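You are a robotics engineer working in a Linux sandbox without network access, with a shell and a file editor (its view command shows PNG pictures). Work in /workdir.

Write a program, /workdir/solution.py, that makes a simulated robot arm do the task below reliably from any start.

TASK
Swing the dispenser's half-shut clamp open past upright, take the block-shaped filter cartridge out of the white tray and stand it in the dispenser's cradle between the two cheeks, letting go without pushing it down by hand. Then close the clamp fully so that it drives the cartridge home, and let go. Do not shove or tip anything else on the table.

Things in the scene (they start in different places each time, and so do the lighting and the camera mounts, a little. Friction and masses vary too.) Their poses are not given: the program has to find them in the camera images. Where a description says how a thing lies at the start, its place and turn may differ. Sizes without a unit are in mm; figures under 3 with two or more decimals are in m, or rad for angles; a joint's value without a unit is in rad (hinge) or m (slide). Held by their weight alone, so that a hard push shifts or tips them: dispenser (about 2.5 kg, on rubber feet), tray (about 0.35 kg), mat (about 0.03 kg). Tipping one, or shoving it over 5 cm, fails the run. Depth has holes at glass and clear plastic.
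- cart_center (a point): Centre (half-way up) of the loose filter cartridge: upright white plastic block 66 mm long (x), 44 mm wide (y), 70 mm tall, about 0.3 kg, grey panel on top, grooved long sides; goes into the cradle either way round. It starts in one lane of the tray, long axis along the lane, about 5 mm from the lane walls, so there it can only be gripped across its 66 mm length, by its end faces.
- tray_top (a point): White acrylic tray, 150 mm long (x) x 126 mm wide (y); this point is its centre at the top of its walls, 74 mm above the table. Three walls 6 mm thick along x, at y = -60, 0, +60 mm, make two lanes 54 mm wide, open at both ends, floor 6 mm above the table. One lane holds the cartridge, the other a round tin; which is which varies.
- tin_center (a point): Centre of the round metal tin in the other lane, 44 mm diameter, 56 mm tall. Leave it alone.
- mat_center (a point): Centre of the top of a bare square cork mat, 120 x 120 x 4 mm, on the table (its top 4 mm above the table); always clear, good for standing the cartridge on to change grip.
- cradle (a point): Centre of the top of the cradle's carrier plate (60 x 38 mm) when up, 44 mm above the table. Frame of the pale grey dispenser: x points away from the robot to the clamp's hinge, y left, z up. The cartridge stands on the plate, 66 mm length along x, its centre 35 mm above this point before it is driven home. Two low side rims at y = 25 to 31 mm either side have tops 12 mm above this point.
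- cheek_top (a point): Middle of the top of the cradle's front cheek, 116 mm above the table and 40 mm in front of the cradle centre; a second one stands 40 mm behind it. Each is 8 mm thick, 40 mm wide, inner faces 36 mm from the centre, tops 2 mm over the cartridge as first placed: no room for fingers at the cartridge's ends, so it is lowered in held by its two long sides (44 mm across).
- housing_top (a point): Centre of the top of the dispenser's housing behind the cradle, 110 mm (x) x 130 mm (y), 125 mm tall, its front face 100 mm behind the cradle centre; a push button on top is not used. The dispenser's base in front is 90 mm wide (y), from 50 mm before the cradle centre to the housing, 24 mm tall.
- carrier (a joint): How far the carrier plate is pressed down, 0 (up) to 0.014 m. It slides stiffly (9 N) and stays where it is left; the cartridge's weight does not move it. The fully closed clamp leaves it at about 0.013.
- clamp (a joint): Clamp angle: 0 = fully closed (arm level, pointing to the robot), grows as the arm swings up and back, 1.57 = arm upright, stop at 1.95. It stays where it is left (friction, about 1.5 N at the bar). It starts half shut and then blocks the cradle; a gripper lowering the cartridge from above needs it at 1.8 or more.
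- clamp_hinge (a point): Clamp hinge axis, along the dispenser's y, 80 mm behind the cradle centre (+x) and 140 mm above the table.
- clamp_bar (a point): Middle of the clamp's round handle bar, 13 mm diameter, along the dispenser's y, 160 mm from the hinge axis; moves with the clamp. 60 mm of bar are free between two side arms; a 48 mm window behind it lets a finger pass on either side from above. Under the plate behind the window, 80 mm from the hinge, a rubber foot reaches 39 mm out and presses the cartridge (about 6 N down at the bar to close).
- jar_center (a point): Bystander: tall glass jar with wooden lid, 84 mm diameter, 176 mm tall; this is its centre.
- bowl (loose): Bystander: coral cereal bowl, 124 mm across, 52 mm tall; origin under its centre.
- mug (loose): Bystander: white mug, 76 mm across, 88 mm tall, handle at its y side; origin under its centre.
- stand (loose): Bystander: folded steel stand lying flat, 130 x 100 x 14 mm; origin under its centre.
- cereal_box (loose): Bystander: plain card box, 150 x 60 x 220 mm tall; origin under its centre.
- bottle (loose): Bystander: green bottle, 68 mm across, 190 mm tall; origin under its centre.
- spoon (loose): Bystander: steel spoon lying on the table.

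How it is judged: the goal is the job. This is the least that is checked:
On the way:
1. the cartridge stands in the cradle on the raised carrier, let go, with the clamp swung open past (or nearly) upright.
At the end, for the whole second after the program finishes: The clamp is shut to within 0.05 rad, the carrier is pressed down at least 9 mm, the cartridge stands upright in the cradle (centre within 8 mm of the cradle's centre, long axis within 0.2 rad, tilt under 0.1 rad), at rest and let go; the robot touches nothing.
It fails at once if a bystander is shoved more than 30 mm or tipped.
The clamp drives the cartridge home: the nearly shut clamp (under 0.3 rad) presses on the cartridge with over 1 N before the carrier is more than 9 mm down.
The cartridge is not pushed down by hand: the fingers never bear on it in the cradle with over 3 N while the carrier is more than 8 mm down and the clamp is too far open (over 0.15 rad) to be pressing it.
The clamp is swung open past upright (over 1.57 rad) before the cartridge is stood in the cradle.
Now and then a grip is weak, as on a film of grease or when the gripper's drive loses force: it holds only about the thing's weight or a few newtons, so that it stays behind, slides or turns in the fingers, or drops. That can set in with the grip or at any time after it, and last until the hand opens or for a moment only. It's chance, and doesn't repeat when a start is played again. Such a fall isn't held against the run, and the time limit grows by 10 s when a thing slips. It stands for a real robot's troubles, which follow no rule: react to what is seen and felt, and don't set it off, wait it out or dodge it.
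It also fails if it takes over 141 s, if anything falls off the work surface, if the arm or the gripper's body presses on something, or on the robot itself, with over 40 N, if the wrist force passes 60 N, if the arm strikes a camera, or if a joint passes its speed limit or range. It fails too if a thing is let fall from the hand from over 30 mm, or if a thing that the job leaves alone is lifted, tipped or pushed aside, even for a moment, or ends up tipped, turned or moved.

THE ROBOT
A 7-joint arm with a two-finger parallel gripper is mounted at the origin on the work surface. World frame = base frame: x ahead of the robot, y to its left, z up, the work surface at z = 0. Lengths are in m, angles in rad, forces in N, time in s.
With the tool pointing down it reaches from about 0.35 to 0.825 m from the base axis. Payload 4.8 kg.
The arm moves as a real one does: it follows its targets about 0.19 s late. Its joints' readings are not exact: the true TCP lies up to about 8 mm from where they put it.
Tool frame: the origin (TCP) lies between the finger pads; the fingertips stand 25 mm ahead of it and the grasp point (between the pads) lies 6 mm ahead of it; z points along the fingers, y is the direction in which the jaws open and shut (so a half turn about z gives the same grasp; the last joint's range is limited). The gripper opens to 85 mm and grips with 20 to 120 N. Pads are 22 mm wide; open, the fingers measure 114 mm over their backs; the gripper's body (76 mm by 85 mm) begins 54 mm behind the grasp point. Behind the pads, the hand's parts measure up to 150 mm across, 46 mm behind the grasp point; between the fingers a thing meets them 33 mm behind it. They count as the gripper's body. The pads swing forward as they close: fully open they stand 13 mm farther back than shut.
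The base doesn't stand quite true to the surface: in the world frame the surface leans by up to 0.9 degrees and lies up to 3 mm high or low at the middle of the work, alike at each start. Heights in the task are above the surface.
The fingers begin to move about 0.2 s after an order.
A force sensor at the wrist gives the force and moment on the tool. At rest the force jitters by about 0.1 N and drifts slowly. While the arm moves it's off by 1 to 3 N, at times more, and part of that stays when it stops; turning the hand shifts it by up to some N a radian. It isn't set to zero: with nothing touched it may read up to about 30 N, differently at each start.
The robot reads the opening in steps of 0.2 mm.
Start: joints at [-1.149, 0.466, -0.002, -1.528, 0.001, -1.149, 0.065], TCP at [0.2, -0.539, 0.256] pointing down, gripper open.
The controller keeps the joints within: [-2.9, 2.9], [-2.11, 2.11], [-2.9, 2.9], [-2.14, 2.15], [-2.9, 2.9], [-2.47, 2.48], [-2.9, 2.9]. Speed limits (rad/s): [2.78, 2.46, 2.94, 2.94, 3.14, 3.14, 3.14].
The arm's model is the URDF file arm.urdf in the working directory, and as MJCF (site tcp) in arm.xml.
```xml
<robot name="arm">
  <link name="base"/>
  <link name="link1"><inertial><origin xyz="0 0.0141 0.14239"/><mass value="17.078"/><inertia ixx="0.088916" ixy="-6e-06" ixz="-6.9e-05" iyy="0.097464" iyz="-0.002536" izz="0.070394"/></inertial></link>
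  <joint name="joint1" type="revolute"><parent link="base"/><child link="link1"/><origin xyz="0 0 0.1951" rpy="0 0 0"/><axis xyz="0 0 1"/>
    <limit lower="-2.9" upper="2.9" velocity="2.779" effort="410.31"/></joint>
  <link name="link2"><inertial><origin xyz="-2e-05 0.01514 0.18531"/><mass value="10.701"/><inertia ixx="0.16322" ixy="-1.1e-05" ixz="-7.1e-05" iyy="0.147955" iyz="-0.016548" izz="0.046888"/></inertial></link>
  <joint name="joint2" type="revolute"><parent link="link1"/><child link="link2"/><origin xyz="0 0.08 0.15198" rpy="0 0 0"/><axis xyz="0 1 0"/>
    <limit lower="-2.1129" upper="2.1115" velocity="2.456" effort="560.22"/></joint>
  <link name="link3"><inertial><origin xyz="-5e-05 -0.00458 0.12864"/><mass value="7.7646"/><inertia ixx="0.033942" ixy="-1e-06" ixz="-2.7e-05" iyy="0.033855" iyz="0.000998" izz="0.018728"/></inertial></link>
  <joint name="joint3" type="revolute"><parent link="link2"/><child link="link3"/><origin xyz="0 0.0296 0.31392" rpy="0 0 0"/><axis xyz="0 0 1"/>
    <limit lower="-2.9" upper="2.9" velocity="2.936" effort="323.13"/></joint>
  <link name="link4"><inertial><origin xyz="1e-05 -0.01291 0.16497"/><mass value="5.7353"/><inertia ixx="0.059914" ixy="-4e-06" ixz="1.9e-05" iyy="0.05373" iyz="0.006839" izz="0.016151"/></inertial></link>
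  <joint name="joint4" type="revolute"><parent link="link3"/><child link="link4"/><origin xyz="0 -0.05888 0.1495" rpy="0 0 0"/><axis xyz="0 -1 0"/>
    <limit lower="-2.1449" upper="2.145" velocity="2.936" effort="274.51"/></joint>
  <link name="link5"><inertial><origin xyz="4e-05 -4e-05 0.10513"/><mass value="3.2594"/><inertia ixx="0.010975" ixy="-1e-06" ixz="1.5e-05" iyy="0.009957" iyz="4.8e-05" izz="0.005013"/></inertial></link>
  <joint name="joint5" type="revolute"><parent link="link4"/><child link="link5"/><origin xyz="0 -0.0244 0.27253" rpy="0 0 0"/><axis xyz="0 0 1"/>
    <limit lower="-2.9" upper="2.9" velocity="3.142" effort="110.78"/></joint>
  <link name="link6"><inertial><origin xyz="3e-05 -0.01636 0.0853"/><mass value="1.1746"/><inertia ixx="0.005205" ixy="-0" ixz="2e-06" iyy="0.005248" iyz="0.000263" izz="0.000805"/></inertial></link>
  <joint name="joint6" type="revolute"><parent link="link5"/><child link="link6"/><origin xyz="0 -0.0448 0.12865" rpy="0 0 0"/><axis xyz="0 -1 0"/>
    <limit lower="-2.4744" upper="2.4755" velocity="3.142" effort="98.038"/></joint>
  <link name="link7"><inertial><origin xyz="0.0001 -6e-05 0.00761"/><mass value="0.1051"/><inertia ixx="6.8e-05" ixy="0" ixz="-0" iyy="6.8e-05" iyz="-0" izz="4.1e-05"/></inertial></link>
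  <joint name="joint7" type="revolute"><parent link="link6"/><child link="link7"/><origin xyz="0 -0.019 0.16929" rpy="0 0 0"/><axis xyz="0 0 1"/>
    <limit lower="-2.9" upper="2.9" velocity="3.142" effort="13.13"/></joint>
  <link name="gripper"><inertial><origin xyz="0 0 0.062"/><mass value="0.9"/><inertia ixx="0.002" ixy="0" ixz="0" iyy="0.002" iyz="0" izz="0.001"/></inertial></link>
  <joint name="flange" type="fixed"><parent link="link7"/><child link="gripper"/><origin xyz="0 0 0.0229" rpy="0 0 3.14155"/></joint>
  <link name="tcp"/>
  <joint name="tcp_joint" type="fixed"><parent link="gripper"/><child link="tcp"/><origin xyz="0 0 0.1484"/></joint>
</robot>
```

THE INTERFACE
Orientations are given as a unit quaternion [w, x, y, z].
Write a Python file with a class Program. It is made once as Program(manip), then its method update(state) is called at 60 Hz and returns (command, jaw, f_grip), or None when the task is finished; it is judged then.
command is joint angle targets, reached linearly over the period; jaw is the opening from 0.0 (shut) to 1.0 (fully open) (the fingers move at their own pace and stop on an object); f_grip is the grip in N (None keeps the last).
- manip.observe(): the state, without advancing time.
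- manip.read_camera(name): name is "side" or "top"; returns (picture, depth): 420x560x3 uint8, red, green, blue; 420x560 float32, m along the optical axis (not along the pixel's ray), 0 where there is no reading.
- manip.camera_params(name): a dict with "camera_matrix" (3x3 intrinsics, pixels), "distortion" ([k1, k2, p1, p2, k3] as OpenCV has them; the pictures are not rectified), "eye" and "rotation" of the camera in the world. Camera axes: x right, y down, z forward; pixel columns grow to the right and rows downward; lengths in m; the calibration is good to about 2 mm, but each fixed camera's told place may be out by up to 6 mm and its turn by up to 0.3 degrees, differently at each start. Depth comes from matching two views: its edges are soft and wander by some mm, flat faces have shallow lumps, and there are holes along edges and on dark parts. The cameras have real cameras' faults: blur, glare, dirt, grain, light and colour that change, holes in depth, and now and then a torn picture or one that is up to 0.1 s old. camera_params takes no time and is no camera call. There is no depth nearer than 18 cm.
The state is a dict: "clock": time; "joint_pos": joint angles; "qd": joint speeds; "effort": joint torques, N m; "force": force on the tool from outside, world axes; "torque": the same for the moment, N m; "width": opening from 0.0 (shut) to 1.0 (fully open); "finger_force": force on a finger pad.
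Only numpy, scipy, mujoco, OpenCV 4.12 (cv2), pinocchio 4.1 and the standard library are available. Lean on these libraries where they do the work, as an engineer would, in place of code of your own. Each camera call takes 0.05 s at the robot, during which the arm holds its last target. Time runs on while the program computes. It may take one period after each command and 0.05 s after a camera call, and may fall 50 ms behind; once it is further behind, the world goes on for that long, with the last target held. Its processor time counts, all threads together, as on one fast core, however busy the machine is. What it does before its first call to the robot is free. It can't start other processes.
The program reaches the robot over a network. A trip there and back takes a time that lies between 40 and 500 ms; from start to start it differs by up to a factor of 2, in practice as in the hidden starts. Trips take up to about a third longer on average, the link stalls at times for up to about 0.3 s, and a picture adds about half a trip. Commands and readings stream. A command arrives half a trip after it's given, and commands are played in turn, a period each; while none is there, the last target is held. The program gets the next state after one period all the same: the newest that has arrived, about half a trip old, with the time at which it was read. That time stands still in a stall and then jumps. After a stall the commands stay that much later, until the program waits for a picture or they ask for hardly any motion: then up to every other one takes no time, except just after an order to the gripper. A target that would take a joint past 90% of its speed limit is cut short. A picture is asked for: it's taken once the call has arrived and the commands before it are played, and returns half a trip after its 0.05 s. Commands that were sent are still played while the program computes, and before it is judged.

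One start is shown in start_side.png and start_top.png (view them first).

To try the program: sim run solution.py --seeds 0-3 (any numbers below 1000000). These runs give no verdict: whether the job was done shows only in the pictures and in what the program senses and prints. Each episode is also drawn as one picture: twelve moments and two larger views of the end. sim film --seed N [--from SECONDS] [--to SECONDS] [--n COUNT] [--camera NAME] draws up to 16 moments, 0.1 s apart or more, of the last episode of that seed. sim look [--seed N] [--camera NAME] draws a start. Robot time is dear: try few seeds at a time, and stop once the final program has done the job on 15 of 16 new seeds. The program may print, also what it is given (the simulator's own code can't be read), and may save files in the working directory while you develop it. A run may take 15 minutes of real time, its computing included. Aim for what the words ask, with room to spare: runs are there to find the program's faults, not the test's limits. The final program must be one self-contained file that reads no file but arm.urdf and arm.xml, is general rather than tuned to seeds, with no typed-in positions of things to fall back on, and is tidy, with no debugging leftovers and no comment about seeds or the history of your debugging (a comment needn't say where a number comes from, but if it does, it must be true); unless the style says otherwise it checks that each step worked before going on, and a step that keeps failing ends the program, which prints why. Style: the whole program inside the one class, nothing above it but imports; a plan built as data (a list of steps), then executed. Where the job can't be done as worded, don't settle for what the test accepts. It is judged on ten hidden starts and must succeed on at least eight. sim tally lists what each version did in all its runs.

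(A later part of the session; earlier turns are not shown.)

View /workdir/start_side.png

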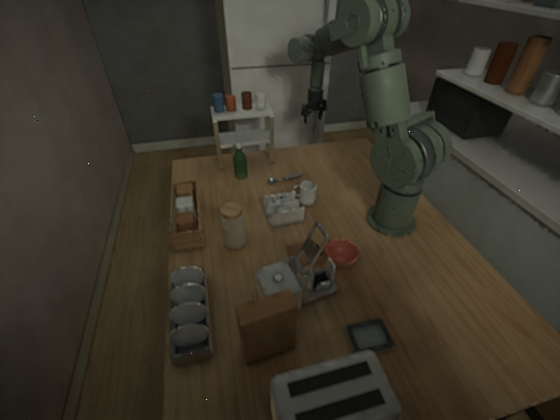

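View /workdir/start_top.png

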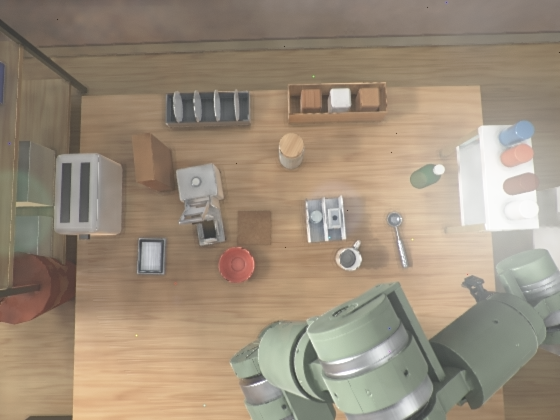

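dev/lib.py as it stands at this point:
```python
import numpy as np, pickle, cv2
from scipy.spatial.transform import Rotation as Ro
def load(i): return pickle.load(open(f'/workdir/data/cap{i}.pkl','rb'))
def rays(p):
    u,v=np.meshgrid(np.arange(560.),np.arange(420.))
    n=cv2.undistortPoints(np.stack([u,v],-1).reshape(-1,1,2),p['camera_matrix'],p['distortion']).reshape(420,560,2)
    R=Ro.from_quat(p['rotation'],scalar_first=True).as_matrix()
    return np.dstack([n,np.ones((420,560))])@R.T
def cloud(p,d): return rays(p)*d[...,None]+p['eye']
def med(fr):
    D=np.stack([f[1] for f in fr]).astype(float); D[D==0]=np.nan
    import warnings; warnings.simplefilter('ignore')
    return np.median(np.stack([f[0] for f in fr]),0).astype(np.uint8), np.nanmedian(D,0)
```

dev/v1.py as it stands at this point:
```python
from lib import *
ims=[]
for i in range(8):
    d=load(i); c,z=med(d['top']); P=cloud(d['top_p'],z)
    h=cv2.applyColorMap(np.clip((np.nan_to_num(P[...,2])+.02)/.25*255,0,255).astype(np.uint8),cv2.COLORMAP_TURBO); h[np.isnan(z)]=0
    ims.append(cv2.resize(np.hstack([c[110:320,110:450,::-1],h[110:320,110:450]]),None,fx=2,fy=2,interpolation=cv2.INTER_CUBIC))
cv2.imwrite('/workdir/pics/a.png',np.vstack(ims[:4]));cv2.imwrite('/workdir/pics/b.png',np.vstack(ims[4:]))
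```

```bash
cd /workdir; cat > solution.py <<'E'
from collections import Counter, deque
from types import SimpleNamespace

import cv2
import mujoco
import numpy as np
from scipy import ndimage
from scipy.optimize import least_squares
from scipy.spatial.transform import Rotation


class Program:
    """Opens the dispenser's clamp, loads the filter cartridge and shuts the clamp.

    Positions are in the table frame: the side camera's world frame, levelled so
    that z is the height above the table. Things are found by fitting box models
    to depth pictures. Before each close move the side camera sights the wrist,
    which takes out the errors of the camera's pose and of the joint readings.
    Steps and motions are generators that yield once per control period.
    """

    class Failed(Exception):
        """A step's check did not hold."""

    DT = 1 / 60
    TRIES = 4

    # Models: boxes (x0, x1, y0, y1, z0, z1) in mm, each in its thing's own frame.
    DISPENSER = ((100, 210, -65, 65, 0, 125), (143, 167, -12, 12, 125, 133),
                 (-50, 100, -45, 45, 0, 24), (-30, 30, -19, 19, 0, 44),
                 (-44, -36, -20, 20, 0, 116), (36, 44, -20, 20, 0, 116),
                 (-25, 25, 25, 31, 0, 56), (-25, 25, -31, -25, 0, 56),
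                 (71, 100, 37, 45, 0, 148), (71, 100, -45, -37, 0, 148))
    CLAMP = ((-160, 0, 30, 36, -6, 6), (-160, 0, -36, -30, -6, 6),
             (-166, -154, -36, 36, -6, 6), (-5, 5, -36, 36, -5, 5),
             (-106, -52, -30, 30, -3, 3), (-87, -73, -18, 18, -39, 0))
    TRAY = ((-75, 75, -63, -57, 0, 74), (-75, 75, -3, 3, 0, 74),
            (-75, 75, 57, 63, 0, 74), (-75, 75, -63, 63, 0, 6))
    TIN = ((-20, 20, -20, 20, 6, 62),)
    CARTRIDGE = ((-33, 33, -22, 22, -35, 35),)
    # The hand about the TCP, z up, with its jaws on the cartridge's long sides.
    HAND = ((-11, 11, 22, 32, -22, 15), (-11, 11, -32, -22, -22, 15),
            (-16, 16, -62, 62, 15, 90), (-35, 35, -38, 38, 55, 300))
    # Room the open hand and a held cartridge take: half x, half y, underside.
    HAND_ROOM = ((0.014, 0.057, -0.025), (0.020, 0.075, 0.010), (0.043, 0.043, 0.048))

    LENGTH, WIDTH, HEIGHT = 0.066, 0.044, 0.070
    MAT_TOP, TRAY_FLOOR, TRAY_TOP = 0.004, 0.006, 0.074
    PLATE_TOP, RIM_TOP, CHEEK_TOP = 0.044, 0.056, 0.116
    HINGE, CLAMP_ARM, BAR_RADIUS = (0.080, 0.0, 0.140), 0.160, 0.0065
    CLAMP_OPEN, CLAMP_LOW = 1.88, 0.5

    STROKE, FINGERTIP, GRIP_FORCE = 0.085, 0.025, 25.0
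    HOLD = 0.054            # TCP above the underside of the held cartridge
    FORK = 0.019            # jaw opening that holds the bar loosely
    SENSOR = 0.171          # force sensor above the TCP
    TUBE_RADIUS, DRUM_RADIUS, DRUM_HEIGHT = 0.0315, 0.048, 0.3406
    ELBOW_LIMIT = -2.11
    TRAVEL_HEIGHT = 0.365   # the fingertips clear the upright clamp
    FAST, CARRY, GENTLE = (0.55, 0.9), (0.3, 0.5), (0.12, 0.18)  # speed, acceleration

    CELL = 0.004
    AREA = ((0.28, -0.60), (0.88, 0.60))

    def __init__(self, manip):
        self.manip = manip
        self.model = mujoco.MjModel.from_xml_path("arm.xml")
        self.data = mujoco.MjData(self.model)
        self.cameras = {name: self.make_camera(name) for name in ("top", "side")}
        self.history = deque(maxlen=90)
        self.jaw, self.held = self.STROKE, None
        self.tilt, self.shift = np.eye(3), np.zeros(3)
        # A failed step is followed by its recovery, which names the step to go on from.
        self.plan = [
            dict(name="survey", do=self.survey, recover=None),
            dict(name="open clamp", do=self.open_clamp, recover=self.leave_clamp),
            dict(name="take by the ends", do=self.take_by_ends, recover=self.find_again),
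            dict(name="stand on mat", do=self.stand_on_mat, recover=self.find_again),
            dict(name="take by the sides", do=self.take_by_sides, recover=self.find_again),
            dict(name="stand in cradle", do=self.stand_in_cradle, recover=self.find_again),
            dict(name="check cradle", do=self.check_cradle, recover=self.find_again),
            dict(name="close clamp", do=self.close_clamp, recover=self.leave_clamp),
        ]
        self.runner = self.execute()

    # ------------------------------------------------------------ execution

    def update(self, state):
        self.state = state
        self.history.append(state)
        try:
            next(self.runner)
        except StopIteration:
            return None
        return self.q.copy(), self.jaw / self.STROKE, self.GRIP_FORCE

    def execute(self):
        self.q = np.array(self.state["joint_pos"])
        self.home = self.q.copy()
        self.p, self.yaw = self.tool_pose(self.q)
        names = [step["name"] for step in self.plan]
        failures = Counter()
        index = 0
        while index < len(self.plan):
            step = self.plan[index]
            try:
                yield from step["do"]()
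                self.say(f"{step['name']}: done")
                index += 1
                continue
            except self.Failed as why:
                self.say(f"{step['name']}: {why}")
            failures[index] += 1
            if failures[index] == self.TRIES:
                self.say(f"giving up: '{step['name']}' failed {self.TRIES} times")
                return
            try:
                if step["recover"]:
                    index = names.index((yield from step["recover"]()) or step["name"])
            except self.Failed as why:
                self.say(f"giving up: {why}")
                return
        self.say("finished: the clamp is shut on the cartridge")

    def say(self, text):
        print(f"{self.state['clock']:6.1f} s  {text}")

    def require(self, condition, why):
        if not condition:
            raise self.Failed(why)

    # ---------------------------------------------------------------- steps

    def survey(self):
        """Finds the dispenser, the tray, the cartridge, the mat and all obstacles."""
        yield
        top, side = self.look("top", 3, level=True), self.look("side", 3, level=True)
        self.tilt = Rotation.from_matrix([top.tilt, side.tilt]).mean().as_matrix()
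        self.p, self.yaw = self.tool_pose(self.q)

        guess = self.match(self.height_map(top), self.DISPENSER, ceiling=0.14)
        guess = np.r_[guess, self.rough_clamp_angle(top, guess)]
        from_top = self.fit_dispenser(top, guess)
        from_side = self.fit_dispenser(side, from_top)
        gap = from_side - from_top
        self.require(np.all(np.abs(gap) < (0.025, 0.025, 0.05, 0.1)),
                     "the cameras disagree about the dispenser")
        self.side_bias = np.r_[0, 0, -gap[2:] / 2]
        self.dispenser = from_side + self.side_bias
        self.cameras["top"].eye[:2] += gap[:2]
        top.points[..., :2] += gap[:2]

        heights = self.height_map(top)
        self.find_tray(top, heights)
        self.mat = self.find_mat(heights)
        self.note_obstacles(heights)

    def open_clamp(self):
        if self.dispenser[3] < self.CLAMP_OPEN - 0.06:
            yield from self.swing_clamp(self.CLAMP_OPEN)
            yield from self.rise(self.TRAVEL_HEIGHT)
            yield from self.sight_dispenser()
        self.require(self.dispenser[3] > self.CLAMP_OPEN - 0.06,
                     f"the clamp stands at only {self.dispenser[3]:.2f} rad")

    def take_by_ends(self):
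        yield from self.take(self.LENGTH, self.cartridge.yaw + np.pi / 2)

    def stand_on_mat(self):
        """Stands the cartridge on the mat, turned so that both grips have room."""
        spot = np.r_[self.mat, self.MAT_TOP + self.HOLD]
        turns = self.yaw + np.radians(np.arange(-90, 91, 10))
        room = [min(self.clearance(spot, yaw), self.clearance(spot, yaw + np.pi / 2), 0.03)
                - 0.002 * abs(yaw - self.yaw) for yaw in turns]
        yaw = self.reachable_yaw(turns[np.argmax(room)], spot)
        yield from self.carry(spot + (0, 0, 0.035), yaw)
        touch = yield from self.feel_down([(spot[2] + 0.004, 0.010), (spot[2] - 0.008, 0.003)])
        self.require(touch, "the cartridge did not meet the mat")
        yield from self.let_go(self.STROKE)
        slid = touch.z - spot[2]
        self.require(slid < 0.006, f"the cartridge had slid {slid * 1000:.0f} mm in the fingers")
        self.cartridge = SimpleNamespace(xy=self.mat, base=touch.z - self.HOLD,
                                         yaw=yaw + np.pi / 2, placed=True)

    def take_by_sides(self):
        yield from self.take(self.WIDTH, self.cartridge.yaw)

    def stand_in_cradle(self):
        """Lowers the cartridge between the cheeks until the plate takes its weight."""
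        hover = self.CHEEK_TOP + self.HOLD + 0.040
        target = self.at_dispenser(-0.005, 0, hover)
        yield from self.carry(target, self.reachable_yaw(self.dispenser[2], target))
        view = yield from self.sight_dispenser()
        self.require(self.dispenser[3] > 1.78, "the clamp is no longer open")
        hang = self.HOLD + self.slip_in_hand(view)
        yaw = self.reachable_yaw(self.dispenser[2], target)
        cheeks, rims, plate = (z + hang for z in (self.CHEEK_TOP, self.RIM_TOP, self.PLATE_TOP))
        aim, z = np.zeros(2), cheeks + 0.005
        for _ in range(self.TRIES):
            yield from self.move(self.at_dispenser(*aim, z), yaw, self.GENTLE)
            touch = None
            if z > cheeks:
                touch = yield from self.feel_down([(cheeks - 0.005, 0.004)], stop=False)
                if not touch:
                    yield from self.move(self.at_dispenser(*aim, rims + 0.014), yaw, self.GENTLE)
            if not touch:
                touch = yield from self.feel_down([(rims + 0.003, 0.008), (plate + 0.003, 0.004),
                                                   (plate - 0.006, 0.002)])
            self.require(touch, "the cartridge did not meet the carrier plate")
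            if touch.z > cheeks - 0.015:
                axis = 0
            elif abs(touch.z - rims) < 0.005 and abs(touch.lever[1]) > 0.012:
                axis = 1
            else:
                yield from self.let_go(self.WIDTH + 0.024)
                return
            self.say(f"the cartridge met a {('cheek', 'rim')[axis]}: moving over")
            z = max(touch.z + 0.003, cheeks + 0.001 if axis == 0 else 0)
            yield from self.move(self.at_dispenser(*aim, z), yaw, self.GENTLE)
            aim[axis] -= 0.003 * np.sign(touch.lever[axis])
        raise self.Failed("the cartridge does not go into the cradle")

    def check_cradle(self):
        yield from self.rise(self.TRAVEL_HEIGHT)
        view = yield from self.sight_dispenser()
        centre = self.PLATE_TOP + self.HEIGHT / 2
        frame = self.turn("z", self.dispenser[2])
        found = self.fit(
            view, lambda v: [(frame, self.at_dispenser(0, v[0], centre + v[1]), self.CARTRIDGE)],
            [(0, dz) for dz in (0, -0.012, 0.012)], (0.002, 0.002),
            fixed=self.dispenser_solids(self.dispenser))
        self.require(found.support > 0.5 and abs(found.value[0]) < 0.008 and found.value[1] < 0.006,
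                     "the cartridge is not seen standing in the cradle")
        if found.value[1] < -0.006:
            self.say(f"warning: the carrier is already {-found.value[1] * 1000:.0f} mm down")

    def close_clamp(self):
        """Swings the clamp most of the way, then presses its bar down with the fingertips."""
        if self.dispenser[3] > self.CLAMP_LOW + 0.08:
            yield from self.swing_clamp(self.CLAMP_LOW)
        start = self.dispenser[3] + 0.14
        above = self.press_point(start)
        yield from self.rise(above[2] + 0.005)
        self.jaw = 0.0
        yield from self.move(np.r_[above[:2], self.p[2]], self.reachable_yaw(self.dispenser[2], above))
        yield from self.move(above, self.yaw, self.GENTLE)
        yield from self.settle()
        unloaded = self.wrench()
        for first, last, pace in ((start, 0.19, self.GENTLE), (0.19, 0.03, (0.03, 0.05))):
            yield from self.follow(lambda u: (self.press_point(first + u * (last - first)), self.yaw),
                                   self.duration(abs(last - first) * self.CLAMP_ARM, pace))
        shut = self.press_point(0.0)[2]
        touch = yield from self.feel_down([(shut - 0.007, 0.002)], force=13.0, unloaded=unloaded)
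        self.require(touch, "the clamp's stop was not felt")
        yield from self.move(self.p + (0, 0, 0.02), self.yaw, self.GENTLE)
        yield from self.rise(self.TRAVEL_HEIGHT - 0.08)
        self.dispenser[3] = (touch.z - shut) / self.CLAMP_ARM
        felt = self.dispenser[3]
        yield from self.sight_dispenser()
        self.say(f"clamp angle: felt {felt:.3f} rad, seen {self.dispenser[3]:.3f} rad")
        self.require(felt < 0.035 and self.dispenser[3] < 0.05, "the clamp is not shut")

    # ----------------------------------------------------------- recoveries

    def leave_clamp(self):
        """Lets go of the clamp and measures the dispenser afresh."""
        yield from self.let_go(0.035)
        yield from self.rise(self.TRAVEL_HEIGHT)
        yield from self.sight_dispenser(angles=np.arange(0, 2.0, 0.1))

    def find_again(self):
        """Empties the hand, clears the view and looks for the cartridge."""
        if self.held and self.holding():
            yield from self.put_back()
        self.held = None
        yield from self.let_go(self.STROKE)
        yield from self.travel(*self.tool_pose(self.home))
        yield from self.settle()
        self.cartridge = self.find_cartridge(self.look("top", 3))
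        where = self.to_local(self.cartridge.xy, self.dispenser)
        if np.all(np.abs(where) < 0.012) and self.cartridge.base < self.PLATE_TOP + 0.006:
            return "check cradle"
        spot = np.r_[self.cartridge.xy, self.cartridge.base + self.HOLD]
        if self.clearance(spot, self.cartridge.yaw) > 0.004:
            return "take by the sides"
        return "take by the ends"

    def put_back(self):
        """Stands a badly held cartridge on the mat."""
        z = self.MAT_TOP + self.HOLD
        yield from self.carry(np.r_[self.mat, z + 0.045], self.reachable_yaw(self.yaw, self.mat))
        yield from self.feel_down([(z - 0.008, 0.006)])

    # --------------------------------------------------------------- skills

    def swing_clamp(self, goal):
        """Moves the bar to an angle, held loosely so the stiff arm cannot drag the dispenser."""
        yaw = self.reachable_yaw(self.dispenser[2] + np.pi / 2, self.dispenser[:2])
        self.jaw = 0.042
        above = self.fork_point(self.dispenser[3]) + (0, 0, 0.06)
        yield from self.travel(above, yaw)
        yield from self.sight_wrist()
        start = self.dispenser[3]
        yield from self.move(self.fork_point(start), yaw, self.GENTLE)
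        yield from self.set_jaw(self.FORK)
        play = self.FORK / 2 - self.BAR_RADIUS
        end = goal + np.sign(goal - start) * play / (self.CLAMP_ARM * np.sin(goal))
        yield from self.follow(lambda u: (self.fork_point(start + u * (end - start)), yaw),
                               self.duration(abs(end - start) * self.CLAMP_ARM, self.GENTLE))
        self.dispenser[3] = goal
        yield from self.let_go(0.032)

    def fork_point(self, angle):
        """TCP with the bar between the pads. The pads outrun the bar in height where
        its arc is steep, so their friction helps it along instead of jamming it."""
        return self.bar(angle) + (0, 0, 0.011 - 0.006 / np.tan(max(angle, 0.35)))

    def press_point(self, angle):
        """TCP with the shut fingertips on the bar; they outrun it towards the robot."""
        lead = self.turn("z", self.dispenser[2]) @ (0.008 * np.tan(angle) - 0.002, 0, 0)
        return self.bar(angle) + lead + (0, 0, self.BAR_RADIUS + self.FINGERTIP)

    def take(self, size, yaw):
        """Grips the standing cartridge across the given size and lifts it a little."""
        cartridge = self.cartridge
        grasp = np.r_[cartridge.xy, cartridge.base + self.HOLD]
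        above = np.r_[cartridge.xy, cartridge.base + self.HEIGHT + self.FINGERTIP + 0.005]
        yaw = self.reachable_yaw(yaw, grasp)
        self.jaw = self.STROKE
        if cartridge.placed:
            yield from self.rise(above[2])
            yield from self.move(above, yaw)
        else:
            yield from self.travel(above + (0, 0, 0.02), yaw)
            yield from self.sight_wrist()
            yield from self.move(above - (0, 0, 0.012), yaw, self.GENTLE)
            blocked = yield from self.feel_down([(above[2] - 0.024, 0.006)], force=2.5, stop=False)
            self.require(not blocked, "a finger met something beside the cartridge")
        cartridge.placed = False
        yield from self.move(grasp, yaw, self.GENTLE)
        yield from self.settle()
        yield from self.set_jaw(0.0)
        self.require(abs(self.opening() - size) < 0.003,
                     f"the jaws closed to {self.opening() * 1000:.0f} mm")
        self.require(self.state["finger_force"] > 0.4 * self.GRIP_FORCE, "the grip is weak")
        self.held = size

    def carry(self, target, yaw):
        for point, turn in self.route(target, yaw):
            yield from self.move(point, turn, self.CARRY)

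    def let_go(self, opening):
        yield from self.settle()
        self.held = None
        yield from self.set_jaw(opening)

    def set_jaw(self, opening):
        """Orders an opening and waits until the fingers reach it or stop on something."""
        closing = opening < self.opening()
        self.jaw = opening
        for tick in range(150):
            yield
            widths = [state["width"] * self.STROKE for state in list(self.history)[-12:]]
            fresh = self.history[-1]["clock"] - self.history[-12]["clock"] > 0.1
            gripping = closing and self.state["finger_force"] > 0.4 * self.GRIP_FORCE
            if abs(widths[-1] - opening) < 0.002 or (gripping and fresh and np.ptp(widths) < 0.0005):
                return

    def opening(self):
        return self.state["width"] * self.STROKE

    def holding(self):
        return self.opening() > self.held - 0.005

    def feel_down(self, stages, force=1.5, unloaded=None, stop=True):
        """Goes down through (height, speed) stages until something is felt, and stops there.

        Returns the touch's TCP height and its place under the hand, or None.
        With stop=False the caller goes straight on down if nothing was felt.
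        """
        if unloaded is None:
            yield from self.settle()
            unloaded = self.wrench()
        floor = stages[-1][0]
        overrun = 0.003 if not stop else 0.0
        for _ in range(int(30 / self.DT)):
            reached = self.tool_pose(self.state["joint_pos"])[0][2]
            if min(s["force"][2] for s in list(self.history)[-2:]) - unloaded[2] > force:
                break
            if reached < floor + 0.0008:
                return None
            speed = next((v for z, v in stages if self.p[2] > z), stages[-1][1])
            self.command(np.r_[self.p[:2], max(self.p[2] - speed * self.DT, floor - overrun)], self.yaw)
            yield from self.tick()
        else:
            raise self.Failed("the arm does not follow")
        self.command(np.r_[self.p[:2], reached], self.yaw)
        peak = np.zeros(6)
        for _ in range(40):
            yield
            peak = max(peak, self.wrench(3) - unloaded, key=lambda w: w[2])
        frame = self.turn("z", self.dispenser[2])
        push, moment = peak[:3] @ frame, peak[3:] @ frame
        depth = self.SENSOR + self.HOLD
        lever = np.array([-moment[1] - depth * push[0], moment[0] - depth * push[1]]) / max(push[2], 1.0)
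        return SimpleNamespace(z=reached, lever=lever)

    def wrench(self, count=10):
        return np.mean([np.r_[s["force"], s["torque"]] for s in list(self.history)[-count:]], axis=0)

    # --------------------------------------------------------------- motion

    def tool_pose(self, q):
        position, frame = self.forward(q)
        frame = self.tilt.T @ frame
        yaw = np.arctan2(frame[1, 0], frame[0, 0])
        yaw += 2 * np.pi * np.round((q[0] - q[6] - yaw) / (2 * np.pi))
        return position @ self.tilt + self.shift, yaw

    def forward(self, q):
        self.data.qpos[:] = q
        mujoco.mj_kinematics(self.model, self.data)
        site = self.data.site("tcp")
        return site.xpos.copy(), site.xmat.reshape(3, 3).copy()

    def command(self, p, yaw):
        """Solves for the hand pointing down at p. Joint 3 stays put; if the elbow
        cannot fold far enough, the hand leans as little as it must."""
        position = self.tilt @ (p - self.shift)
        frame = self.tilt @ self.turn("z", yaw) @ np.diag([1.0, -1.0, -1.0])
        weight = np.array([1, 1, 1, 0.02, 0.02, 0.02])
        q, jacobian = self.q.copy(), np.zeros((6, 7))
        for free in ([0, 1, 3, 4, 5, 6], [0, 1, 4, 5, 6]):
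            for _ in range(3):
                now, now_frame = self.forward(q)
                mujoco.mj_comPos(self.model, self.data)
                mujoco.mj_jacSite(self.model, self.data, jacobian[:3], jacobian[3:], 0)
                error = np.r_[position - now, Rotation.from_matrix(frame @ now_frame.T).as_rotvec()]
                q[free] += np.linalg.lstsq(jacobian[:, free] * weight[:, None], error * weight, rcond=None)[0]
            if q[3] >= self.ELBOW_LIMIT:
                break
            q[3] = self.ELBOW_LIMIT
        self.require(np.all(np.abs(q) < self.model.jnt_range[:, 1] - 0.02)
                     and np.abs(q - self.q).max() < 0.045, "the place is out of reach")
        self.q, self.p, self.yaw = q, np.array(p), yaw

    def tick(self):
        yield
        self.require(not self.held or self.holding(), "the cartridge slipped out of the fingers")

    def duration(self, distance, pace, turn=0.0):
        speed, acceleration = pace
        return max(1.875 * distance / speed, np.sqrt(5.8 * distance / acceleration),
                   abs(turn), 0.8 * np.sqrt(abs(turn)))

    def follow(self, path, seconds):
        """Runs along path(u) with least jerk; backs up and fails on a hard contact."""
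        count = int(np.ceil(seconds / self.DT))
        unloaded, trail = self.wrench()[:3], []
        for u in np.linspace(0, 1, count + 1)[1:]:
            trail.append((self.p, self.yaw))
            self.command(*path(u ** 3 * (10 - 15 * u + 6 * u * u)))
            yield from self.tick()
            load = np.linalg.norm(self.wrench(3)[:3] - unloaded)
            if load > 25:
                for pose in trail[:-50:-1]:
                    self.command(*pose)
                    yield
                raise self.Failed(f"the hand met something with {load:.0f} N")

    def move(self, target, yaw, pace=FAST):
        start, start_yaw = self.p, self.yaw
        seconds = self.duration(np.linalg.norm(target - start), pace, yaw - start_yaw)
        yield from self.follow(
            lambda u: (start + u * (target - start), start_yaw + u * (yaw - start_yaw)), seconds)

    def rise(self, z):
        if z > self.p[2]:
            yield from self.move(np.r_[self.p[:2], z], self.yaw)

    def travel(self, target, yaw):
        """Takes the empty hand up, round the base over everything, and down to the target."""
        yield from self.rise(self.TRAVEL_HEIGHT)
        first, last = (np.array([np.hypot(*p[:2]), np.arctan2(p[1], p[0]), self.p[2], turn])
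                       for p, turn in ((self.p, self.yaw), (target, yaw)))

        def path(u):
            radius, bearing, z, turn = first + u * (last - first)
            return np.array([radius * np.cos(bearing), radius * np.sin(bearing), z]), turn

        change = last - first
        distance = np.hypot(change[0], change[1] * max(first[0], last[0]))
        yield from self.follow(path, self.duration(distance, self.FAST, change[3] - change[1]))
        yield from self.move(target, yaw)

    def settle(self):
        """Waits until the readings show the arm at rest on its target."""
        goal = self.forward(self.q)[0]
        calm = 0
        for _ in range(100):
            near = np.linalg.norm(self.forward(self.state["joint_pos"])[0] - goal) < 0.0012
            calm = calm + 1 if near and np.abs(self.state["qd"]).max() < 0.015 else 0
            if calm >= 8:
                return
            yield from self.tick()

    def reachable_yaw(self, yaw, place):
        """The equivalent hand turn that is nearest and within the last joint's range."""
        options = yaw + np.pi * np.arange(-3, 4)
        options = options[np.abs(np.arctan2(place[1], place[0]) + 0.07 - options) < 2.5]
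        return options[np.argmin(np.abs(options - self.yaw))]

    def route(self, target, yaw):
        """Waypoints of the lowest short carry that keeps clear of all obstacles."""
        lowest = max(self.p[2] + 0.02, target[2])
        middle = (self.p[:2] + target[:2]) / 2
        vias = [middle + (dx, dy) for dx in np.arange(-0.15, 0.11, 0.05) for dy in (-0.05, 0, 0.05)]
        vias.sort(key=lambda v: np.linalg.norm(v - self.p[:2]) + np.linalg.norm(v - target[:2]))
        for z in np.arange(lowest, self.TRAVEL_HEIGHT + 0.06, 0.01):
            first, last = np.r_[self.p[:2], z, self.yaw], np.r_[target[:2], z, yaw]
            margin = min(self.clearance(end[:3], end[3], loaded=True) for end in (first, last))
            if margin < 0.005:
                continue
            for via in [None] + vias:
                poses = [first, last] if via is None else [first, np.r_[via, z, (self.yaw + yaw) / 2], last]
                samples = (s for a, b in zip(poses, poses[1:]) for s in np.linspace(a, b, 14))
                if all(self.clearance(s[:3], s[3], loaded=True) >= min(0.8 * margin, 0.02) for s in samples):
                    return [(pose[:3], pose[3]) for pose in poses] + [(target, yaw)]
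        raise self.Failed("there is no clear way to carry the cartridge")

    def clearance(self, p, yaw, loaded=False):
        """Sideways gap between the hand at a pose and the obstacles that reach up to it."""
        points = np.vstack([self.obstacles, self.dispenser_obstacles()])
        local = np.abs(self.to_local(points[:, :2], (p[0], p[1], yaw)))
        parts = self.HAND_ROOM + (((0.035, 0.035, -self.HOLD - 0.01),) if loaded else ())
        return min(np.linalg.norm(np.maximum(local[points[:, 2] > p[2] + under - 0.008] - (x, y), 0),
                                  axis=1).min(initial=1.0) for x, y, under in parts)

    # ------------------------------------------------------------- geometry

    @staticmethod
    def turn(axis, angle):
        return cv2.Rodrigues(np.eye(3)["xyz".index(axis)] * angle)[0]

    @staticmethod
    def boxes(model):
        """A model as an array [box, axis, low or high] in m."""
        return np.reshape(model, (-1, 3, 2)) / 1000

    def to_local(self, xy, pose):
        return (xy - np.asarray(pose[:2])) @ self.turn("z", pose[2])[:2, :2]

    def at_dispenser(self, x, y, z):
        return np.r_[self.dispenser[:2], 0] + self.turn("z", self.dispenser[2]) @ (x, y, z)

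    def bar(self, angle):
        return self.at_dispenser(*(self.HINGE + self.CLAMP_ARM * np.array([-np.cos(angle), 0, np.sin(angle)])))

    def dispenser_solids(self, pose):
        frame, origin = self.turn("z", pose[2]), np.r_[pose[:2], 0]
        return [(frame, origin, self.DISPENSER),
                (frame @ self.turn("y", pose[3]), origin + frame @ self.HINGE, self.CLAMP)]

    def dispenser_obstacles(self):
        """Points over the top faces of the dispenser's boxes, as it stands now."""
        grid = np.stack(np.meshgrid(*[np.linspace(0, 1, 6)] * 2, 1.0), axis=-1).reshape(-1, 1, 3)
        points = []
        for frame, origin, model in self.dispenser_solids(self.dispenser):
            low, high = self.boxes(model).transpose(2, 0, 1)
            points.append((low + grid * (high - low)).reshape(-1, 3) @ frame.T + origin)
        return np.vstack(points)

    # ----------------------------------------------------------- perception

    def make_camera(self, name):
        params = self.manip.camera_params(name)
        pixels = np.stack(np.meshgrid(np.arange(560.0), np.arange(420.0)), axis=-1)
        ideal = cv2.undistortPoints(pixels.reshape(-1, 1, 2), np.asarray(params["camera_matrix"]),
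                                    np.asarray(params["distortion"])).reshape(420, 560, 2)
        frame = Rotation.from_quat(params["rotation"], scalar_first=True).as_matrix()
        return SimpleNamespace(eye=np.array(params["eye"]), tilt=np.eye(3),
                               rays=cv2.convertPointsToHomogeneous(ideal.reshape(-1, 2))
                               .reshape(420, 560, 3) @ frame.T)

    def look(self, name, count, level=False):
        """Depth averaged over the pictures that agree, and its points in the table frame."""
        camera = self.cameras[name]
        frames = np.stack([self.manip.read_camera(name)[1] for _ in range(count)])
        good = (frames > 0) & (np.abs(frames - np.sort(frames, axis=0)[count // 2]) < 0.025)
        used = good.sum(axis=0)
        depth = np.where(used >= min(count, 2), (frames * good).sum(axis=0) / np.maximum(used, 1), np.nan)
        if level:
            self.level(camera, depth)
        return SimpleNamespace(eye=camera.eye, rays=camera.rays, tilt=camera.tilt, depth=depth,
                               points=camera.eye + camera.rays * depth[..., None])

    def level(self, camera, depth):
        """Turns and lifts a camera's pose so that the table it sees is z = 0."""
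        points = (camera.eye + camera.rays * depth[..., None])[::2, ::2]
        points = points[np.all((points[..., :2] > self.AREA[0]) & (points[..., :2] < self.AREA[1]), axis=-1)]
        design, plane = np.c_[points[:, :2], np.ones(len(points))], np.zeros(3)
        for band in (0.025, 0.012, 0.008, 0.006, 0.006):
            near = np.abs(points[:, 2] - design @ plane) < band
            self.require(near.sum() > 1000, "the table is not seen")
            plane = np.linalg.lstsq(design[near], points[near, 2], rcond=None)[0]
        tilt = Rotation.from_rotvec([plane[1], -plane[0], 0]).as_matrix()
        camera.eye = (camera.eye - (0, 0, plane[2])) @ tilt
        camera.rays = camera.rays @ tilt
        camera.tilt = camera.tilt @ tilt

    def cell_centres(self):
        (x0, y0), (x1, y1) = self.AREA
        axes = (np.arange(a + self.CELL / 2, b, self.CELL) for a, b in ((x0, x1), (y0, y1)))
        return np.stack(np.meshgrid(*axes, indexing="ij"), axis=-1)

    def height_map(self, view):
        """The highest point over each cell of the work area; NaN where none is seen."""
        heights = np.full(self.cell_centres().shape[:2], np.nan)
        points = view.points[view.points[..., 2] < 0.32]
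        cells = np.floor((points[:, :2] - self.AREA[0]) / self.CELL).astype(int)
        inside = np.all((cells >= 0) & (cells < heights.shape), axis=1)
        np.fmax.at(heights, tuple(cells[inside].T), points[inside, 2])
        return heights

    def match(self, heights, model, ceiling):
        """The pose (x, y, yaw) at which a model best matches the height map."""
        known = (heights < ceiling).astype(np.float32)
        values = np.where(known, heights, 0).astype(np.float32)
        boxes = self.boxes(model)
        middle = (boxes[:, :2, 0].min(axis=0) + boxes[:, :2, 1].max(axis=0)) / 2
        reach = int(np.linalg.norm(boxes[:, :2, 1].max(axis=0) - middle) / self.CELL) + 3
        offsets = (np.moveaxis(np.indices((2 * reach + 1,) * 2), 0, -1) - reach) * self.CELL
        best = (-np.inf,)
        for yaw in np.radians(np.arange(-90, 90, 5)):
            local = (self.to_local(offsets, (0, 0, yaw)) + middle)[..., None, :]
            inside = np.all((local >= boxes[:, :2, 0]) & (local <= boxes[:, :2, 1]), axis=-1)
            shape = cv2.GaussianBlur((inside * boxes[:, 2, 1]).max(axis=-1), (0, 0), 0.7).astype(np.float32)
            area = cv2.dilate(inside.any(axis=-1).astype(np.float32), np.ones((5, 5)))
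            # Squared height explained by the model, less the squared misfit around it.
            score = sum(cv2.filter2D(image, -1, kernel, borderType=cv2.BORDER_CONSTANT)
                        for image, kernel in ((values, 4 * shape), (known, -2 * shape ** 2), (values ** 2, -area)))
            cell = np.unravel_index(np.argmax(score), score.shape)
            best = max(best, (score[cell], cell, yaw))
        _, cell, yaw = best
        return np.r_[self.cell_centres()[cell] - self.turn("z", yaw)[:2, :2] @ middle, yaw]

    def cast(self, eye, rays, solids, depth):
        """The depth picture with posed box models drawn into it."""
        for frame, origin, model in solids:
            inverse = np.ascontiguousarray((1 / (rays.reshape(-1, 3) @ frame)).T, np.float32)
            for box in (self.boxes(model) - ((eye - origin) @ frame)[:, None]).astype(np.float32):
                a, b = box[:, :1] * inverse, box[:, 1:] * inverse
                enter, leave = np.minimum(a, b).max(axis=0), np.maximum(a, b).min(axis=0)
                depth = np.minimum(depth, np.where(enter < leave, enter, np.inf).reshape(depth.shape))
        return depth

    def fit(self, view, solids, starts, steps, fixed=()):
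        """Fits the values that pose solids(values) by drawing them and comparing depth.

        The result's support is the share of the solids' pixels that the picture bears out.
        """
        starts, steps = np.array(starts, float), np.array(steps)
        table = np.where(view.rays[..., 2] < -0.1, -view.eye[2] / view.rays[..., 2], 9).astype(np.float32)
        coarse = self.cast(view.eye, view.rays[::3, ::3],
                           [solid for v in starts[[0, len(starts) // 2, -1]] for solid in solids(v)], table[::3, ::3])
        x, y, w, h = 3 * np.array(cv2.boundingRect((coarse < table[::3, ::3]).astype(np.uint8)))
        self.require(w > 0, "the place is out of the camera's view")
        window = np.s_[max(y - 8, 0):y + h + 6, max(x - 8, 0):x + w + 6]
        rays, seen = view.rays[window], view.depth[window]
        behind = self.cast(view.eye, rays, fixed, table[window])

        def draw(values):
            return cv2.GaussianBlur(self.cast(view.eye, rays, solids(values), behind), (0, 0), 0.85)

        def compare(values):
            drawn = draw(values)
            noise = 0.003 + 0.35 * cv2.dilate(np.hypot(*np.gradient(drawn)), np.ones((3, 3)))
            return drawn, noise, (seen - drawn) / noise

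        value = min(starts, key=lambda v: np.nansum(np.minimum(np.abs(seen - draw(v)), 0.03)))
        for _ in range(5):
            _, noise, error = compare(value)
            valid = np.isfinite(error)
            slope = np.stack([((draw(value + d) - draw(value - d)) / (2 * noise))[valid]
                              for d in np.diag(steps)], axis=1)
            weight = 1 / (1 + (error[valid] / 1.5) ** 2) ** 2
            change = np.linalg.solve(slope.T @ (slope * weight[:, None]) + 0.3 * np.eye(len(steps)),
                                     slope.T @ (weight * error[valid]))
            value = value + np.clip(1.3 * change, -2, 2) * steps
            if np.abs(change).max() < 0.08:
                break
        drawn = draw(value)
        without = cv2.GaussianBlur(behind, (0, 0), 0.85)
        own = (without - drawn > 0.02) & (seen > drawn - 0.05)
        borne_out = (np.abs(seen - drawn) < np.minimum(0.4 * (without - drawn), 0.025))[own]
        return SimpleNamespace(value=value, support=borne_out.sum() / max(own.sum(), 20))

    def rough_clamp_angle(self, view, pose):
        points = view.points[view.points[..., 2] > 0.16]
        x, y = self.to_local(points[:, :2], pose).T
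        ahead, up = self.HINGE[0] - x, points[:, 2] - self.HINGE[2]
        near = (np.abs(y) < 0.045) & (np.abs(np.hypot(ahead, up) - self.CLAMP_ARM + 0.005) < 0.02)
        self.require(near.sum() > 5, "the clamp's bar is not seen")
        return np.median(np.arctan2(up[near], ahead[near]))

    def fit_dispenser(self, view, guess, angles=None):
        starts = [guess] if angles is None else [np.r_[guess[:3], angle] for angle in angles]
        found = self.fit(view, self.dispenser_solids, starts, (0.002, 0.002, 0.015, 0.015))
        self.require(found.support > 0.6, "the dispenser is not seen")
        return found.value

    def find_tray(self, view, heights):
        """Finds the tray and, in one of its lanes, the cartridge."""
        def solids(v):
            frame, origin = self.turn("z", v[2]), np.r_[v[:2], 0]
            lane = np.sign(v[4]) * 0.03
            return [(frame, origin, self.TRAY),
                    (frame, origin + frame @ (v[3], v[4], self.TRAY_FLOOR + self.HEIGHT / 2), self.CARTRIDGE),
                    (frame, origin + frame @ (v[5], -lane, 0), self.TIN)]

        free = np.where(self.near_dispenser(self.cell_centres()), np.nan, heights)
        filled = self.TRAY + ((-25, 25, -52, 52, 0, 68),)
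        pose = self.match(free, filled, ceiling=0.3)
        starts = [np.r_[pose, along, lane, tin] for lane in (-0.03, 0.03)
                  for along in np.arange(-0.03, 0.031, 0.01) for tin in (-0.02, 0, 0.02)]
        found = self.fit(view, solids, starts, (0.002, 0.002, 0.02, 0.002, 0.002, 0.003))
        centre = solids(found.value)[1][1]
        local = np.abs(self.to_local(self.cell_centres(), np.r_[centre[:2], found.value[2]]))
        top = np.nanmedian(heights[np.all(local < (0.026, 0.014), axis=-1)])
        self.require(found.support > 0.6 and abs(top - self.TRAY_FLOOR - self.HEIGHT) < 0.007,
                     "the cartridge is not seen in the tray")
        self.tray = found.value[:3]
        self.cartridge = SimpleNamespace(xy=centre[:2], base=self.TRAY_FLOOR, yaw=self.tray[2], placed=False)

    def find_mat(self, heights):
        """The centre of the patch that stands 4 mm above the table around it."""
        known = np.isfinite(heights)
        flat = known & (ndimage.median_filter(np.nan_to_num(heights), 3) < 0.011)
        values = np.where(flat, np.clip(heights, -0.004, 0.008), 0)
        offsets = (np.moveaxis(np.indices((61, 61)), 0, -1) - 30) * self.CELL

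        def share(image, kernel):
            return cv2.filter2D(image.astype(float), -1, kernel / kernel.sum(), borderType=cv2.BORDER_CONSTANT)

        best = (-np.inf,)
        for yaw in np.radians(np.arange(0, 90, 15)):
            size = np.abs(self.to_local(offsets, (0, 0, yaw))).max(axis=-1)
            square, border = size < 0.06, (size > 0.064) & (size < 0.085)
            step = share(values, square) - share(values, border) / np.maximum(share(flat, border), 0.3)
            step[share(known & ~flat, square) > 0.03] = 0
            cell = np.unravel_index(np.argmax(step), step.shape)
            best = max(best, (step[cell], cell))
        self.require(best[0] > 0.4 * self.MAT_TOP, "the mat is not seen")
        return self.cell_centres()[best[1]]

    def near_dispenser(self, xy):
        x, y = np.moveaxis(self.to_local(xy, self.dispenser), -1, 0)
        return (x > -0.09) & (x < 0.22) & (np.abs(y) < np.where(x < 0.09, 0.06, 0.075))

    def note_obstacles(self, heights):
        """Keeps the scene without the cartridge, and its tall cells as obstacle points."""
        cells = self.cell_centres()
        local = np.abs(self.to_local(cells, np.r_[self.cartridge.xy, self.cartridge.yaw]))
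        heights = np.where(np.all(local < (0.04, 0.025), axis=-1), self.TRAY_FLOOR, heights)
        self.background = np.where(self.near_dispenser(cells), np.nan, heights)
        tall = ndimage.maximum_filter(np.nan_to_num(self.background), 2)[::2, ::2]
        self.obstacles = np.c_[cells[::2, ::2][tall > 0.015], tall[tall > 0.015]]

    def find_cartridge(self, view):
        """Finds the cartridge wherever it now stands, from what is new in the scene."""
        cells, heights = self.cell_centres(), self.height_map(view)
        cradle = np.all(np.abs(self.to_local(cells, self.dispenser)) < (0.034, 0.035), axis=-1)
        before = np.where(cradle, self.RIM_TOP, np.nan_to_num(self.background))
        before[self.near_dispenser(cells) & ~cradle] = np.inf
        new = ndimage.binary_closing(heights > before + 0.025)
        labels, count = ndimage.label(ndimage.binary_opening(new, np.ones((6, 6))))
        self.require(count, "the cartridge is not seen anywhere")
        blob = labels == np.argmax(np.bincount(labels.ravel())[1:]) + 1
        top = np.nanmedian(heights[ndimage.binary_erosion(blob, iterations=2)])
        centre, (a, b), angle = cv2.minAreaRect(cells[blob].astype(np.float32))
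        yaw = np.radians(angle) + (np.pi / 2 if b > a else 0)
        self.require(top > self.HEIGHT - 0.006, "the cartridge has fallen over")
        fixed = self.dispenser_solids(self.dispenser) + [
            (self.turn("z", self.tray[2]), np.r_[self.tray[:2], 0], self.TRAY)]
        found = self.fit(view, lambda v: [(self.turn("z", v[3]), v[:3], self.CARTRIDGE)],
                         [(*centre, top - self.HEIGHT / 2, yaw)], (0.002, 0.002, 0.002, 0.05), fixed)
        self.require(found.support > 0.6, "the cartridge is not standing upright")
        return SimpleNamespace(xy=found.value[:2], base=found.value[2] - self.HEIGHT / 2,
                               yaw=found.value[3], placed=False)

    def sight_wrist(self):
        """Measures where the hand really is, from the wrist's upright tube (x, y) and the
        drum round joint 6 (z), and corrects the link between arm and table frame."""
        yield from self.settle()
        view = self.look("side", 2)
        for _ in range(3):
            yield
        tcp, _ = self.tool_pose(self.state["joint_pos"])
        frame = self.tilt.T @ self.data.body("link6").xmat.reshape(3, 3)
        near = np.linalg.norm(view.points - tcp - (0, 0, 0.3), axis=-1) < 0.2
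        points, rays = (view.points[near] - tcp) @ frame, view.rays[near] @ frame

        def axis_offset(along, span, centre, radius):
            across = [i for i in range(3) if i != along]
            inside = (points[:, along] > span[0]) & (points[:, along] < span[1])
            flat, sight = points[inside][:, across] - centre, rays[inside][:, across]
            sight = sight / np.linalg.norm(sight, axis=1, keepdims=True)
            offset = np.zeros(2)
            for band in (0.02, 0.012, 0.008):
                distance = np.linalg.norm(flat - offset, axis=1)
                facing = -np.sum((flat - offset) * sight, axis=1) > 0.5 * distance
                chosen = flat[facing & (np.abs(distance - radius) < band)]
                self.require(len(chosen) > 25, "the wrist is not seen")
                offset = least_squares(lambda o: np.linalg.norm(chosen - o, axis=1) - radius,
                                       offset, loss="cauchy", f_scale=0.002).x
            return offset

        tube = axis_offset(2, (-0.275, -0.185), (0, 0), self.TUBE_RADIUS)
        drum = axis_offset(1, (0.095, 0.14), (0, -self.DRUM_HEIGHT), self.DRUM_RADIUS)
        error = frame @ np.r_[tube, drum[1]]
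        self.require(np.linalg.norm(self.shift + error) < 0.03, "the wrist is not where the joints put it")
        self.shift, self.p = self.shift + error, self.p + error
        return view

    def sight_dispenser(self, angles=None):
        view = yield from self.sight_wrist()
        if angles is None:
            angles = self.dispenser[3] + np.array([-0.2, -0.1, -0.05, 0, 0.05])
        self.dispenser = self.fit_dispenser(view, self.dispenser - self.side_bias, angles) + self.side_bias
        return view

    def slip_in_hand(self, view):
        """How far the cartridge, held by its sides, has slid down in the fingers."""
        frame = self.turn("z", self.yaw)

        def solids(v):
            turned = frame @ self.turn("y", v[1])
            return [(turned, self.p + turned @ (0, 0, self.HEIGHT / 2 - self.HOLD - v[0]), self.CARTRIDGE)]

        starts = [(slid, lean) for slid in np.arange(0, 0.036, 0.007) for lean in (0, -0.3, 0.3)]
        found = self.fit(view, solids, starts, (0.002, 0.05),
                         self.dispenser_solids(self.dispenser) + [(frame, self.p, self.HAND)])
        slid, lean = found.value
        self.require(found.support > 0.4, "the cartridge is not seen in the hand")
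        self.require(abs(lean) < 0.12, f"the cartridge has turned {lean:.2f} rad in the fingers")
        self.require(slid < 0.02, f"the cartridge has slid {slid * 1000:.0f} mm in the fingers")
        return slid if slid > 0.005 else 0.0
E
cat > dev/off.py <<'E'
import sys,os,time; sys.path.insert(0,'/workdir'); sys.path.insert(0,'/workdir/dev'); os.chdir('/workdir')
from lib import *
from solution import Program
np.set_printoptions(precision=4,suppress=True,linewidth=160)
class M:
    def __init__(s,d): s.d=d; s.n=0
    def camera_params(s,c): return s.d[c+'_p']
    def read_camera(s,c): s.n+=1; return s.d[c][s.n%len(s.d[c])]
def mk(d):
    p=Program(M(d)); p.state=d['st']; p.q=d['st']['joint_pos']; list(p.survey()); return p
if __name__=='__main__':
  ims=[]
  for i in range(8):
    d=load(i); f0=Program.fit
    sup=[]
    def fit(s,*a,**k): r=f0(s,*a,**k); sup.append(round(r.support,2)); return r
    Program.fit=fit
    t=time.process_time(); p=mk(d); t=time.process_time()-t; Program.fit=f0
    print(i,'%.2f'%t,p.dispenser,p.side_bias[2:],p.tray,p.cartridge.xy,p.mat,np.array(sup),len(p.obstacles))
    cam=p.cameras['top']; im=cv2.resize(med(d['top'])[0][...,::-1],None,fx=3,fy=3,interpolation=cv2.INTER_CUBIC)
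    def px(w):
        r=(w-cam.eye); r/=np.linalg.norm(r); R=cam.rays/np.linalg.norm(cam.rays,axis=2)[...,None]
        v,u=np.unravel_index(np.argmax(R@r),(420,560)); return int(u*3+1),int(v*3+1)
    for w in(np.r_[p.mat,.004],np.r_[p.cartridge.xy,.076],p.at_dispenser(0,0,.044),p.bar(p.dispenser[3])): cv2.circle(im,px(w),3,(0,0,255),-1)
    ims.append(im[400:860,480:1280])
    p.dispenser[3]=1.88; p.p=np.r_[p.cartridge.xy,.06]; p.yaw=p.cartridge.yaw+np.pi/2
    t=time.process_time(); print('   ',[np.r_[a,b].round(3).tolist() for a,b in p.route(np.r_[p.mat,.093],p.yaw)])
    p.p=np.r_[p.mat,.058]; p.yaw=0.
    print('   ',[np.r_[a,b].round(3).tolist() for a,b in p.route(p.at_dispenser(-.005,0,.21),p.dispenser[2])],time.process_time()-t,[round(p.clearance(p.p,y),3) for y in np.arange(0,3.1,.4)])
  cv2.imwrite('pics/a.png',np.vstack([np.hstack(ims[k:k+2]) for k in(0,2,4,6)]))
E
python dev/off.py
```

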